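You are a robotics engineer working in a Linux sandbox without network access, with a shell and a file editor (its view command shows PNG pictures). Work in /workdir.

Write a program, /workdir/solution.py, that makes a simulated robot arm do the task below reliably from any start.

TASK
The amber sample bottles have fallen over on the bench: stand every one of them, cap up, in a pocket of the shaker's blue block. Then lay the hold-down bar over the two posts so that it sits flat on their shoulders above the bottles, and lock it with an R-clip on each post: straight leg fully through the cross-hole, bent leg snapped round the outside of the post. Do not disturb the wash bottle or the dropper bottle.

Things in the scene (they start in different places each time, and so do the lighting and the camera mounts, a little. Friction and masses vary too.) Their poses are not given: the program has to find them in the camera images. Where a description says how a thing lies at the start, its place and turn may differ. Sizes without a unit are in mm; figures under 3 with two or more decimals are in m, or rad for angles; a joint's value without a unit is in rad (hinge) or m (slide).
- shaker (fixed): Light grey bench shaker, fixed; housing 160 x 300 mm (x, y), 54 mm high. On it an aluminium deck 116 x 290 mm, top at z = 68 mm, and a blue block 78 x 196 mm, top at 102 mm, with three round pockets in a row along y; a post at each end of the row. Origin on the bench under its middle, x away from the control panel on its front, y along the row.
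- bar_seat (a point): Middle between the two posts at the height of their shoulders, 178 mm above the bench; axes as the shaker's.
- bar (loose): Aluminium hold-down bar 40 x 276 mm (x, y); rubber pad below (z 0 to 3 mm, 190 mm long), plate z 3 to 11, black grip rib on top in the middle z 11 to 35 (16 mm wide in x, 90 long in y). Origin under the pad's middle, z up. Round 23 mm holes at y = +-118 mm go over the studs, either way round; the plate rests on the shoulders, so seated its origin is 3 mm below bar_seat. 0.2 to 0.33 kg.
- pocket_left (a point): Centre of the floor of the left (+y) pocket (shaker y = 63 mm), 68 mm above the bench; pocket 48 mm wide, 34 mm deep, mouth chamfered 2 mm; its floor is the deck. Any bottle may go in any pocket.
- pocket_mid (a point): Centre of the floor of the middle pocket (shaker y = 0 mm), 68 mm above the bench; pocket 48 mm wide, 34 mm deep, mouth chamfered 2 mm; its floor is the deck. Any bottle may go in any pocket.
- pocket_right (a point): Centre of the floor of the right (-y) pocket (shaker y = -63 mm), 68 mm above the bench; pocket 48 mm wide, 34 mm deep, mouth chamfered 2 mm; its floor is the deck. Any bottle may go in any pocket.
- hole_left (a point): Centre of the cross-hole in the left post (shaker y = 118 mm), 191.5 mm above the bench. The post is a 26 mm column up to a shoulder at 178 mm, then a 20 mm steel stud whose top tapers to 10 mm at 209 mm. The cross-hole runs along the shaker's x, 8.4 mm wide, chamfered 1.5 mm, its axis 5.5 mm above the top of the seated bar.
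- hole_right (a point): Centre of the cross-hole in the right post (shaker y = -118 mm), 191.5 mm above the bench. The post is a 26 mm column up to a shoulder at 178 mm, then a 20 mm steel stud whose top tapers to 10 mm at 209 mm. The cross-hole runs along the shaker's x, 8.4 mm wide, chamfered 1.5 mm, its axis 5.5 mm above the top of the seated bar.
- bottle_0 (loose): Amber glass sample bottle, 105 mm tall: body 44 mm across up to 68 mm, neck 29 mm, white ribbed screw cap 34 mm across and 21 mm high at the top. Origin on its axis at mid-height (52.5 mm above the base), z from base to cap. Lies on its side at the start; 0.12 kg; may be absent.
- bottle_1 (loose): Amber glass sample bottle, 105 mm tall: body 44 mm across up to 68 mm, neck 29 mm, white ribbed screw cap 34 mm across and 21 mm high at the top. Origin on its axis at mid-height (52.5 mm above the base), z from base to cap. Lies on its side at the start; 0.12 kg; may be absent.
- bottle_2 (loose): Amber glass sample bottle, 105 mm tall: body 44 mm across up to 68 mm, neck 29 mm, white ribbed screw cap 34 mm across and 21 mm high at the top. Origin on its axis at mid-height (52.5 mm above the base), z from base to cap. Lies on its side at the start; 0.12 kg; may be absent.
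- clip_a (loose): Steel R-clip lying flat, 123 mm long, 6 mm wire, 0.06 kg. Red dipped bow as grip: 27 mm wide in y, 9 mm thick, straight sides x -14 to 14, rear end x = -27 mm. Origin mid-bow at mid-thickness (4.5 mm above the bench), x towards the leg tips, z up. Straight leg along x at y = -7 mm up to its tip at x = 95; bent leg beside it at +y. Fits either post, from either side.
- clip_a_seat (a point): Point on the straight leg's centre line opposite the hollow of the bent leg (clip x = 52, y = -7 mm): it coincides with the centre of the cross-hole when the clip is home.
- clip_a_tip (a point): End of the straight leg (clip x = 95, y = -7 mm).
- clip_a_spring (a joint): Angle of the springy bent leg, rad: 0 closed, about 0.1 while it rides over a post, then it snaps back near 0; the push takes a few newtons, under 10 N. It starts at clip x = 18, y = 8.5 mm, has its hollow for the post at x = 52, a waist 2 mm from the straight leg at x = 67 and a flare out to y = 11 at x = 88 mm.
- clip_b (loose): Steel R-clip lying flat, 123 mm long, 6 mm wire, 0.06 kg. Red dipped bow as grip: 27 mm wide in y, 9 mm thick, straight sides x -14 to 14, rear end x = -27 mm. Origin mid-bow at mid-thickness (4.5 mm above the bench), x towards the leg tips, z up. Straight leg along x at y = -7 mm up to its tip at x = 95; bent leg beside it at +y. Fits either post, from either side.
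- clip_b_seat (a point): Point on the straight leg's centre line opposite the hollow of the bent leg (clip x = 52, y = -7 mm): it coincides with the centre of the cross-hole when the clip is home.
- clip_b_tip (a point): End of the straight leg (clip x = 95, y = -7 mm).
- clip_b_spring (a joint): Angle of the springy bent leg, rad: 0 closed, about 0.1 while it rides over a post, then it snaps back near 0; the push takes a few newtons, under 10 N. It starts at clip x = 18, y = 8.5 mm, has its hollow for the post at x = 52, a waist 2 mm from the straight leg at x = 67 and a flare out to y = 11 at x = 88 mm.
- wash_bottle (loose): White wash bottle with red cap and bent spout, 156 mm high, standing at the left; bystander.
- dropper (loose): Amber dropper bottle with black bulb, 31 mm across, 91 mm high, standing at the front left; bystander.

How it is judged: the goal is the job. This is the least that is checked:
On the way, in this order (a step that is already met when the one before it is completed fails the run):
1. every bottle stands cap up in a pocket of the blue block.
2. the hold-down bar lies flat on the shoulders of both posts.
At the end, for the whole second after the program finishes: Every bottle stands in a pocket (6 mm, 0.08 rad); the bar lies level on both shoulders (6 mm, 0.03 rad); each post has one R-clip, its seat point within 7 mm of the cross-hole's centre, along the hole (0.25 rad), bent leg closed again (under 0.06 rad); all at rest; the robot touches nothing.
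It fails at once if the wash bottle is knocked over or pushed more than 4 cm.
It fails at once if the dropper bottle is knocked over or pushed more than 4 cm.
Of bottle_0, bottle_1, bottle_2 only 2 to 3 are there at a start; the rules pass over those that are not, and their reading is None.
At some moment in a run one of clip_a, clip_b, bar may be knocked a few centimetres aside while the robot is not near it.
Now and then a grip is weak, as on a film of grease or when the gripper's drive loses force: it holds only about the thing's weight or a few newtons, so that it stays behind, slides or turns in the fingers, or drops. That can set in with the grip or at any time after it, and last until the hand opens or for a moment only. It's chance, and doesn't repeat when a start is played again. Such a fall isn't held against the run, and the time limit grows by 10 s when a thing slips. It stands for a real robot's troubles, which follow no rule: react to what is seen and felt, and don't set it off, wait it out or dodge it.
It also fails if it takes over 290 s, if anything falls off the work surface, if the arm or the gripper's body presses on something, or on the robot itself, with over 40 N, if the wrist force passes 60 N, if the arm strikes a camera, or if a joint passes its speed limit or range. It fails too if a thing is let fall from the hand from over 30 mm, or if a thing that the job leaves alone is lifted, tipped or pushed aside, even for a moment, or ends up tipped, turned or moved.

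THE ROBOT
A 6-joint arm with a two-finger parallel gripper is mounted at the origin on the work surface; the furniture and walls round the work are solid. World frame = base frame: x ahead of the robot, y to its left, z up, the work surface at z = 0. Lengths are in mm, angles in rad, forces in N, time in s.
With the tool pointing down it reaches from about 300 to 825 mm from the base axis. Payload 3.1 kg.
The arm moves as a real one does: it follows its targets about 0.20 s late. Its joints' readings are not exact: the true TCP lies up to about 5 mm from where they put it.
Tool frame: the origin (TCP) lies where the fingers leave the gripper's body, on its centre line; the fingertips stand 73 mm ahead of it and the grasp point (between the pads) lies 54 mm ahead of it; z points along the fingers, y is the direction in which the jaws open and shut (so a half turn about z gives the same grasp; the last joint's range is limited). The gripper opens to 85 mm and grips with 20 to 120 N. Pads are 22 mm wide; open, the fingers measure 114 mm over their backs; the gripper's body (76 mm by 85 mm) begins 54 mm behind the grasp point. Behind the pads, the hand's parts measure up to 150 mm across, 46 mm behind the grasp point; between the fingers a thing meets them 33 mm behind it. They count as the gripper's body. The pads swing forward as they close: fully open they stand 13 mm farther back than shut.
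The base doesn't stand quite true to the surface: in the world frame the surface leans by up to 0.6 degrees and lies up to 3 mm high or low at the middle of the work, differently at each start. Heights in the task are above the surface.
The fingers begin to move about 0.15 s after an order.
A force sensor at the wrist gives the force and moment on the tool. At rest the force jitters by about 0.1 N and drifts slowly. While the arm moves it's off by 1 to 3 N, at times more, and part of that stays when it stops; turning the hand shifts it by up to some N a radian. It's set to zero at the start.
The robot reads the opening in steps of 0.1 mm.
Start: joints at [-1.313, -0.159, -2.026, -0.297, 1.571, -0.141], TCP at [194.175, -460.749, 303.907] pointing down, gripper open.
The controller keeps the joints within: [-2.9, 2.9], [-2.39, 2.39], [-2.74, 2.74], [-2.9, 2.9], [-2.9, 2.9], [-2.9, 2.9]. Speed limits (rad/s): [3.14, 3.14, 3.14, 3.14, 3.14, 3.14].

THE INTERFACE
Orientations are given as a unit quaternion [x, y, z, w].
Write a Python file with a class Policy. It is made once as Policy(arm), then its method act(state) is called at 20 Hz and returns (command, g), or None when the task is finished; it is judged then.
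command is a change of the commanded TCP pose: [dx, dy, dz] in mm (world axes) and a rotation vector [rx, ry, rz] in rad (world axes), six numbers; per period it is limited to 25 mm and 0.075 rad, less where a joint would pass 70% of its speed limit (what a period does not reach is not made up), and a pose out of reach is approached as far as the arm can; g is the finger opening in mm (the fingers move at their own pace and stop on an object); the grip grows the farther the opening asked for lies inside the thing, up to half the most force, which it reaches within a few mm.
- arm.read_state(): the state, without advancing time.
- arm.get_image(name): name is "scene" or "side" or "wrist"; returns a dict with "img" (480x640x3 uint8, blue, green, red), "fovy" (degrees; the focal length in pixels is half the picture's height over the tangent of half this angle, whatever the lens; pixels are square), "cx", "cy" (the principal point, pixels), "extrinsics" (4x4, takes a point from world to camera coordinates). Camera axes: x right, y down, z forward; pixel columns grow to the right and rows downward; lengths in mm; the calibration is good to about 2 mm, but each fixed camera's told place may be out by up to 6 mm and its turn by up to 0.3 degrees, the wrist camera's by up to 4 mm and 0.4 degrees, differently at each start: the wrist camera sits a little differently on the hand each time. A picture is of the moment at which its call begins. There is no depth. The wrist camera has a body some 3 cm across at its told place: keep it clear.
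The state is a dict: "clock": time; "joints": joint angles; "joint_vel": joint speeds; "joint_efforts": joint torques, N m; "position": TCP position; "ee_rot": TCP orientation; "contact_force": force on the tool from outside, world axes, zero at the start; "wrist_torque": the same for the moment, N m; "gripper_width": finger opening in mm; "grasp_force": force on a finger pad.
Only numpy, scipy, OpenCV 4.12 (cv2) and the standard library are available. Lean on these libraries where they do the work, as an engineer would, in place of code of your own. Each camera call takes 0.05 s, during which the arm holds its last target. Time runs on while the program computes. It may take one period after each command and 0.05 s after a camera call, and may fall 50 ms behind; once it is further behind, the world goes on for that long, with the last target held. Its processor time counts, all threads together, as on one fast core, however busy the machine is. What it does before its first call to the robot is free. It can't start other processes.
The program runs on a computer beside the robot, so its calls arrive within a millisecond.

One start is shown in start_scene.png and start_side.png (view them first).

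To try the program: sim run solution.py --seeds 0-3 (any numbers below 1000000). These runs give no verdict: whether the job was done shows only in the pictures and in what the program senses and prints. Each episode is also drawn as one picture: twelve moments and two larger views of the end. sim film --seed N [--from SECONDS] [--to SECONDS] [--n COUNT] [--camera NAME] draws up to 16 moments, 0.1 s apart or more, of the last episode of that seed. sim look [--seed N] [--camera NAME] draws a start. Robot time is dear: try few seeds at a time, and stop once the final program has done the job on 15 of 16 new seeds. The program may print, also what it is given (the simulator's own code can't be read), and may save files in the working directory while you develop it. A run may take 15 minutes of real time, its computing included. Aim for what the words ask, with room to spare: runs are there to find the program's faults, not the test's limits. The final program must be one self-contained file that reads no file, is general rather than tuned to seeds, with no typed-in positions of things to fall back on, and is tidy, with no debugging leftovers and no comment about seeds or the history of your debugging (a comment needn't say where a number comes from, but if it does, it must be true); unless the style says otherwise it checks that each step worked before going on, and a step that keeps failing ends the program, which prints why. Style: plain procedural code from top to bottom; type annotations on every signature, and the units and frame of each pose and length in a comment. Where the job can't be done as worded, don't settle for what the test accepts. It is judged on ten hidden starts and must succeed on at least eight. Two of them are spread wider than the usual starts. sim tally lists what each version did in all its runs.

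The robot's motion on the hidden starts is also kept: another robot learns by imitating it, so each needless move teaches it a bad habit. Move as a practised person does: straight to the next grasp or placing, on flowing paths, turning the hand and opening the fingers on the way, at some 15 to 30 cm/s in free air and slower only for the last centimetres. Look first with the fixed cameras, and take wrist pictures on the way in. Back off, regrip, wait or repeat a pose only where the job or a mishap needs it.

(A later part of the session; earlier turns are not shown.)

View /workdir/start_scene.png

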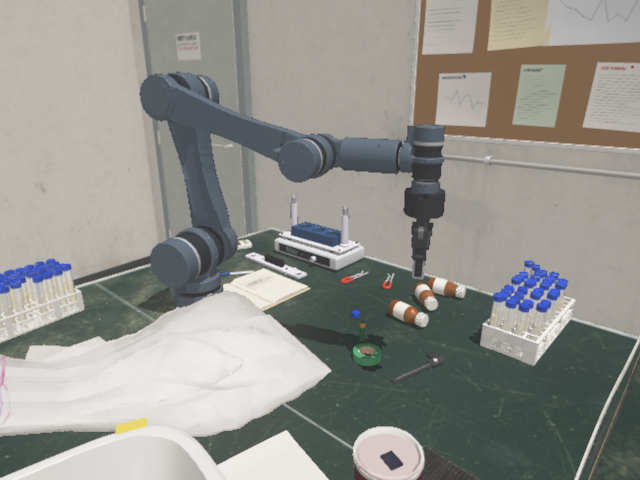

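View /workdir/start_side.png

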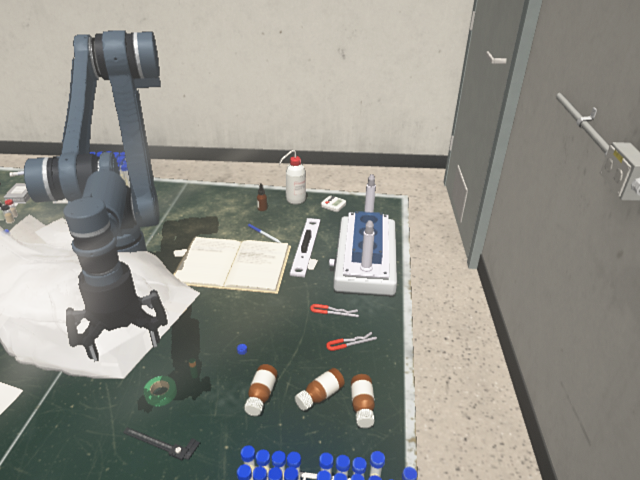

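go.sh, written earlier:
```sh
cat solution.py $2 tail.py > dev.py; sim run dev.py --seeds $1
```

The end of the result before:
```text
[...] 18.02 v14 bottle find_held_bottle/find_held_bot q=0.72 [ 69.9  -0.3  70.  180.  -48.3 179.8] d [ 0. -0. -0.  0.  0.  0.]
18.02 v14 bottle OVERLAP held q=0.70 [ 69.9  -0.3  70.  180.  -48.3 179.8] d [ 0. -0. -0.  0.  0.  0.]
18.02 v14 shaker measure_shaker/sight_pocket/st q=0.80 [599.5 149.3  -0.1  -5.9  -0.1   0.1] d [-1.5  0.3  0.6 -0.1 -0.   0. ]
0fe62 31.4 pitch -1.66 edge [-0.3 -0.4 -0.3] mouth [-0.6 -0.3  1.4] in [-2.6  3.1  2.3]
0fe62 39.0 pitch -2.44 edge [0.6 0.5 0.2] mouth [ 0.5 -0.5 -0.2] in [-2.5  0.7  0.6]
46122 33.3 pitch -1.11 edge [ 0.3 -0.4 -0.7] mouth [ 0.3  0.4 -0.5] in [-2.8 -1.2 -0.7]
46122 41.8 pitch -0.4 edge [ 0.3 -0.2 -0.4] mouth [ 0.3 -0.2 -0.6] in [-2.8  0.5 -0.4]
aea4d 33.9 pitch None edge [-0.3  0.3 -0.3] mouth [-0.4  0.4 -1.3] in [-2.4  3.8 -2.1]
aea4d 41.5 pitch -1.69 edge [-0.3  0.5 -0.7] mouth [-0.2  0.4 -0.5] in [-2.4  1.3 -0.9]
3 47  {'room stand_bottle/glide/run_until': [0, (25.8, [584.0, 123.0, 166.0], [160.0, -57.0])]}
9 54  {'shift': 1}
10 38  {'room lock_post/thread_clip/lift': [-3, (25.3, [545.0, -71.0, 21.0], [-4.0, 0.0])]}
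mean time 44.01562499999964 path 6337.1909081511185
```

```bash
cd /workdir && bash go.sh 15,20-22 | grep -v -e printed -e drawn
```

```text
seed 15: ran (49.18 s, 0.18 s of it while the program computed)
  peaks (forces smoothed over 0.04 s; joint_speed as a share of its limit): {'wrist_N': 9.14, 'joint_speed': 0.61}
    ID 87091
    At 39.9 s the grip on the clip is weak.
    Done: 2 bottles stand in the block and the bar is locked on both posts.
seed 20: ran (44.12 s, 0.12 s of it while the program computed)
  peaks (forces smoothed over 0.04 s; joint_speed as a share of its limit): {'wrist_N': 6.25, 'joint_speed': 0.62}
    ID 80444
    Done: 2 bottles stand in the block and the bar is locked on both posts.
seed 21: ran (42.83 s, 0.18 s of it while the program computed)
  peaks (forces smoothed over 0.04 s; joint_speed as a share of its limit): {'wrist_N': 14.35, 'joint_speed': 0.59}
    ID 39c7c
    Done: 2 bottles stand in the block and the bar is locked on both posts.
seed 22: ran (69.3 s, 0.25 s of it while the program computed)
  peaks (forces smoothed over 0.04 s; joint_speed as a share of its limit): {'wrist_N': 19.12, 'joint_speed': 0.61}
    ID a3deb
    At 10.0 s the bottle caught on the pocket's mouth.
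    At 10.9 s the bottle caught on the pocket's mouth.
    At 11.9 s the bottle caught on the pocket's mouth.
    At 13.0 s the bottle caught on the pocket's mouth.
    At 14.2 s the bottle caught on the pocket's mouth.
    Done: 3 bottles stand in the block and the bar is locked on both posts.
4 run
```

```bash
cd /workdir && python3 rep.py a3deb fi 0 16.5 | cut -c1-170 ; python3 rep.py a3deb s 8.9 15.5 | cut -c1-120 | awk 'NR%3==0'
```

View /workdir/a.png

```text
2.64 v2 bottle sight_loose/look/pick_up q=0.81 [ 546.2 -315.3   18.4 -105.2   89.8    0.7] d [ 3.6  0.7 -0.7  0.  -0.2  0.5]
2.84 v3 bottle pick_up/stand_bottle/place_one q=0.78 [ 546.3 -315.5   18.4 -105.3   89.8    0.8] d [ 0.   0.1  0.1  0.  -0.   0.1]
4.49 v4 bottle find_held_bottle/find_held_bot q=0.80 [  78.8   -0.3   60.2 -179.9  -56.7  179.8] d [ 0.3 -0.1  0.3 -0.  -0.4 -0.1]
4.49 v4 bottle OVERLAP held q=0.91 [  78.8   -0.3   60.2 -179.9  -56.7  179.8] d [ 0.3 -0.1  0.3 -0.  -0.4 -0.1]
8.14 v5 bottle find_held_bottle/find_held_bot q=0.25 [  79.8   -0.5   60.8 -179.9  -56.6  179.8] d [-0.1 -0.2 -1.1  0.  -0.1 -0. ]
8.14 v5 bottle OVERLAP held q=0.80 [  73.9   -0.5   68.8 -180.   -50.6  179.8] d [ 9.8 -0.2 -0.6  0.  -6.1 -0. ]
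8.14 v5 shaker measure_shaker/sight_pocket/st q=0.95 [600.6 116.1  -7.4   2.4   0.   -0. ] d [ 2.1  1.1 -7.4  0.3  0.  -0. ]
9.09 v6 bottle find_held_bottle/find_held_bot q=0.64 [  72.    -0.1   69.3 -180.   -50.6  179.9] d [ 1.6  0.4  1.1 -0.   0.   0. ]
9.09 v6 bottle OVERLAP held q=0.91 [  72.    -0.1   69.3 -180.   -50.6  179.9] d [ 1.6  0.4  1.1 -0.   0.   0. ]
9.09 v6 shaker measure_shaker/sight_pocket/st q=0.72 [600.6 116.6  -7.3   2.3   0.   -0. ] d [ 0.1  0.5  0.1 -0.   0.   0. ]
10.29 v7 bottle find_held_bottle/find_held_bot q=0.72 [  72.    -0.1   69.4 -180.   -50.6  179.9] d [ 0.1 -0.  -0.   0.  -0.   0. ]
10.29 v7 bottle OVERLAP held q=0.91 [  72.    -0.1   69.4 -180.   -50.6  179.9] d [ 0.1 -0.  -0.   0.  -0.   0. ]
10.29 v7 shaker measure_shaker/sight_pocket/st q=0.75 [600.8 116.8  -7.1   2.3   0.   -0. ] d [0.2 0.2 0.2 0.  0.  0. ]
11.14 v8 bottle find_held_bottle/find_held_bot q=0.65 [  71.9   -0.    69.4 -180.   -50.6  180. ] d [ 0.   0.1  0.   0.  -0.   0.1]
11.14 v8 bottle OVERLAP held q=0.91 [  71.9   -0.    69.4 -180.   -50.6  180. ] d [ 0.   0.1  0.   0.  -0.   0.1]
11.14 v8 shaker measure_shaker/sight_pocket/st q=0.72 [600.6 116.7  -7.    2.3   0.   -0. ] d [-0.2 -0.1  0.1 -0.   0.   0. ]
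12.19 v9 bottle find_held_bottle/find_held_bot q=0.70 [  72.    -0.1   69.4 -180.   -50.6  179.9] d [-0.  -0.1 -0.  -0.   0.  -0.1]
12.19 v9 bottle OVERLAP held q=0.92 [  72.    -0.1   69.4 -180.   -50.6  179.9] d [-0.  -0.1 -0.  -0.   0.  -0.1]
12.19 v9 shaker measure_shaker/sight_pocket/st q=0.74 [600.4 116.5  -6.8   2.3   0.   -0. ] d [-0.2 -0.2  0.1 -0.   0.   0. ]
13.29 v10 bottle find_held_bottle/find_held_bot q=0.63 [  72.    -0.1   69.3 -180.   -50.6  179.9] d [-0.1  0.   0.  -0.   0.  -0.1]
13.29 v10 bottle OVERLAP held q=0.91 [  72.    -0.1   69.3 -180.   -50.6  179.9] d [-0.1  0.   0.  -0.   0.  -0.1]
13.29 v10 shaker measure_shaker/sight_pocket/st q=0.80 [600.3 116.3  -6.7   2.3   0.   -0. ] d [-0.  -0.2  0.2 -0.   0.   0. ]
14.49 v11 bottle find_held_bottle/find_held_bot q=0.69 [  72.    -0.1   69.4 -180.   -50.6  179.8] d [ 0.  -0.1 -0.   0.   0.  -0. ]
14.49 v11 bottle OVERLAP held q=0.91 [  72.    -0.1   69.4 -180.   -50.6  179.8] d [ 0.  -0.1 -0.   0.   0.  -0. ]
14.49 v11 shaker measure_shaker/sight_pocket/st q=0.79 [600.  116.   -6.6   2.3   0.   -0. ] d [-0.3 -0.2  0.1 -0.   0.   0. ]
9.04 [586.  178.  215.3] [ 8.1 -3.6 -4. ] F [ 0.5  2.8 -1.4] w32.0 g60 stand_bottle:1240 catch_up:724
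9.24 [591.9 177.1 212.6] [ 1.6 -3.6 -9.7] F [ 0.5  2.6 -0.7] w32.0 g60 stand_bottle:1243 catch_up:724
9.39 [592.4 176.8 205.9] [ 1.  -3.5 -4.7] F [ 0.3  2.5 -1.2] w32.0 g60 stand_bottle:1243 catch_up:724
9.54 [592.8 175.2 201.9] [ 0.6 -1.8 -1.1] F [ 0.3  2.5 -1.2] w32.0 g60 stand_bottle:1245 feel_way:745
9.69 [593.1 174.1 200.9] [ 0.3 -0.7 -5.7] F [ 0.2  2.6 -0.8] w32.0 g60 stand_bottle:1245 feel_way:745
9.84 [593.5 173.5 198.1] [ -0.1  -0.2 -12.6] F [ 0.4  2.1 -0.2] w32.0 g60 stand_bottle:1245 feel_way:745
9.99 [594.5 173.9 196.1] [-1.1 -0.6  0. ] F [-1.2  1.5 13.8] w32.0 g61 pull_back:625 run_until:676
10.14 [595.1 173.7 195.9] [-1.7 -0.4  9.7] F [-0.7  2.  13.8] w32.0 g61 glide:682 run_until:676
10.29 [595.8 172.2 198.3] [-2.4  1.2  9.5] F [ 1.   2.2 -1.7] w32.0 g60 stand_bottle:1243 catch_up:724
10.49 [594.8 172.3 206.5] [-1.4  1.4 -8.6] F [ 0.2  2.6 -0.5] w32.0 g60 stand_bottle:1245 feel_way:745
10.64 [594.4 172.2 203.9] [ -0.9   1.5 -14.7] F [ 0.2  2.3 -1.1] w32.0 g60 stand_bottle:1245 feel_way:745
10.79 [594.  172.3 196.3] [ -0.5   1.3 -18.1] F [-1.5  1.2  6.2] w32.0 g60 stand_bottle:1245 feel_way:745
10.94 [594.2 171.2 195.7] [-0.8  2.4  5.8] F [-0.7  2.8 14.6] w32.0 g61 glide:682 run_until:676
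11.09 [594.1 171.  196.2] [-0.7  2.6 13.3] F [0.1 3.7 2. ] w32.0 g60 glide:682 run_until:676
11.29 [594.4 171.2 204.7] [ 1.6  2.4 -2.4] F [ 0.3  2.4 -0.7] w32.0 g60 stand_bottle:1243 catch_up:724
11.44 [594.  172.7 205.1] [ 2.2  0.9 -3.9] F [0.7 2.3 0.2] w32.0 g60 stand_bottle:1245 feel_way:745
11.59 [594.4 173.5 201.6] [ 1.9  0.1 -6. ] F [ 0.4  2.3 -1. ] w32.0 g60 stand_bottle:1245 feel_way:745
11.74 [595.5 173.8 198.5] [  0.7  -0.1 -12.7] F [ 0.5  2.4 -0.9] w32.0 g60 stand_bottle:1245 feel_way:745
11.89 [596.7 174.6 196.2] [-0.4 -1.   0. ] F [-2.8  1.7 15.5] w32.0 g61 pull_back:625 run_until:676
12.04 [597.5 174.6 196.1] [-1.3 -0.9  9.7] F [-0.9  2.  13.7] w32.0 g61 glide:682 run_until:676
12.19 [598.2 173.  198.1] [-2.9  0.6 10.3] F [ 0.4  2.7 -1.5] w32.0 g60 stand_bottle:1243 catch_up:724
12.39 [596.8 173.1 206.7] [-6.8  0.  -5. ] F [ 0.4  2.3 -0.7] w32.0 g60 stand_bottle:1243 catch_up:724
12.54 [592.7 173.2 203.1] [-2.6 -0.1 -1.8] F [-0.3  2.4 -1.2] w32.0 g60 stand_bottle:1245 feel_way:745
12.69 [590.8 173.6 203.8] [-0.7 -0.5 -8. ] F [ 0.1  2.6 -1.2] w32.0 g60 stand_bottle:1245 feel_way:745
12.84 [590.3 173.8 200.7] [ -0.2  -0.7 -14.7] F [ 0.1  2.1 -1. ] w32.0 g60 stand_bottle:1245 feel_way:745
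12.99 [589.8 174.7 196.5] [ 0.3 -1.6  0. ] F [-0.5  2.5 17. ] w32.0 g61 pull_back:625 run_until:676
13.14 [589.3 175.4 196.6] [ 0.8 -2.3  9.5] F [-2.1  1.5 15. ] w32.0 g61 glide:682 run_until:676
13.29 [590.1 172.9 197.7] [ 0.4  0.7 10.7] F [-0.   2.4 -0.5] w32.0 g60 stand_bottle:1243 catch_up:724
13.49 [590.3 172.6 205.8] [ 2.7  3.4 -3.9] F [ 0.2  2.5 -0.4] w32.0 g60 stand_bottle:1243 catch_up:724
13.64 [590.4 173.8 202.8] [ 2.6  2.2 -0.9] F [ 0.2  2.5 -1.8] w32.0 g60 stand_bottle:1243 catch_up:724
13.79 [591.8 175.1 202.3] [ 1.2  0.9 -2. ] F [ 0.3  2.7 -1.1] w32.0 g60 stand_bottle:1245 feel_way:745
13.94 [592.6 175.7 201.4] [ 0.4  0.3 -8.4] F [ 0.1  2.4 -0.6] w32.0 g60 stand_bottle:1245 feel_way:745
14.09 [592.9 176.  196.8] [  0.1  -0.  -14.4] F [ 2.4 -0.5  3. ] w32.0 g61 stand_bottle:1245 feel_way:745
14.24 [594.1 178.  196.5] [-1.1 -2.1  1.6] F [-2.7  1.8 17.4] w32.0 g61 glide:682 run_until:676
14.39 [594.4 177.4 196.5] [-1.4 -1.4 12.7] F [1.5 1.2 7.7] w32.0 g60 glide:682 run_until:676
14.59 [594.8 175.6 204.5] [-1.8 -2.8  1.5] F [ 0.3  2.7 -0.8] w32.0 g60 stand_bottle:1243 catch_up:724
14.74 [593.5 175.6 206.5] [-0.6 -5.9 -4.4] F [ 0.1  2.6 -0.9] w32.0 g60 stand_bottle:1243 catch_up:724
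14.89 [592.6 173.6 205. ] [ 0.3 -3.9 -3. ] F [-0.1  2.2 -1.5] w32.0 g60 stand_bottle:1243 catch_up:724
15.04 [592.8 171.4 204.1] [ 0.1 -1.6 -3.7] F [ 0.1  2.4 -1.4] w32.0 g60 stand_bottle:1245 feel_way:745
15.19 [592.9 170.3 202.4] [-0.  -0.6 -9.2] F [ 0.6  2.4 -0.7] w32.0 g60 stand_bottle:1245 feel_way:745
15.34 [592.7 169.9 196.8] [  0.1  -0.2 -14.2] F [ 0.   2.7 -0.8] w32.0 g60 stand_bottle:1245 feel_way:745
15.49 [592.1 169.7 187. ] [  0.8  -0.  -15.4] F [ 0.3  2.3 -0.9] w32.0 g60 stand_bottle:1245 feel_way:745
```

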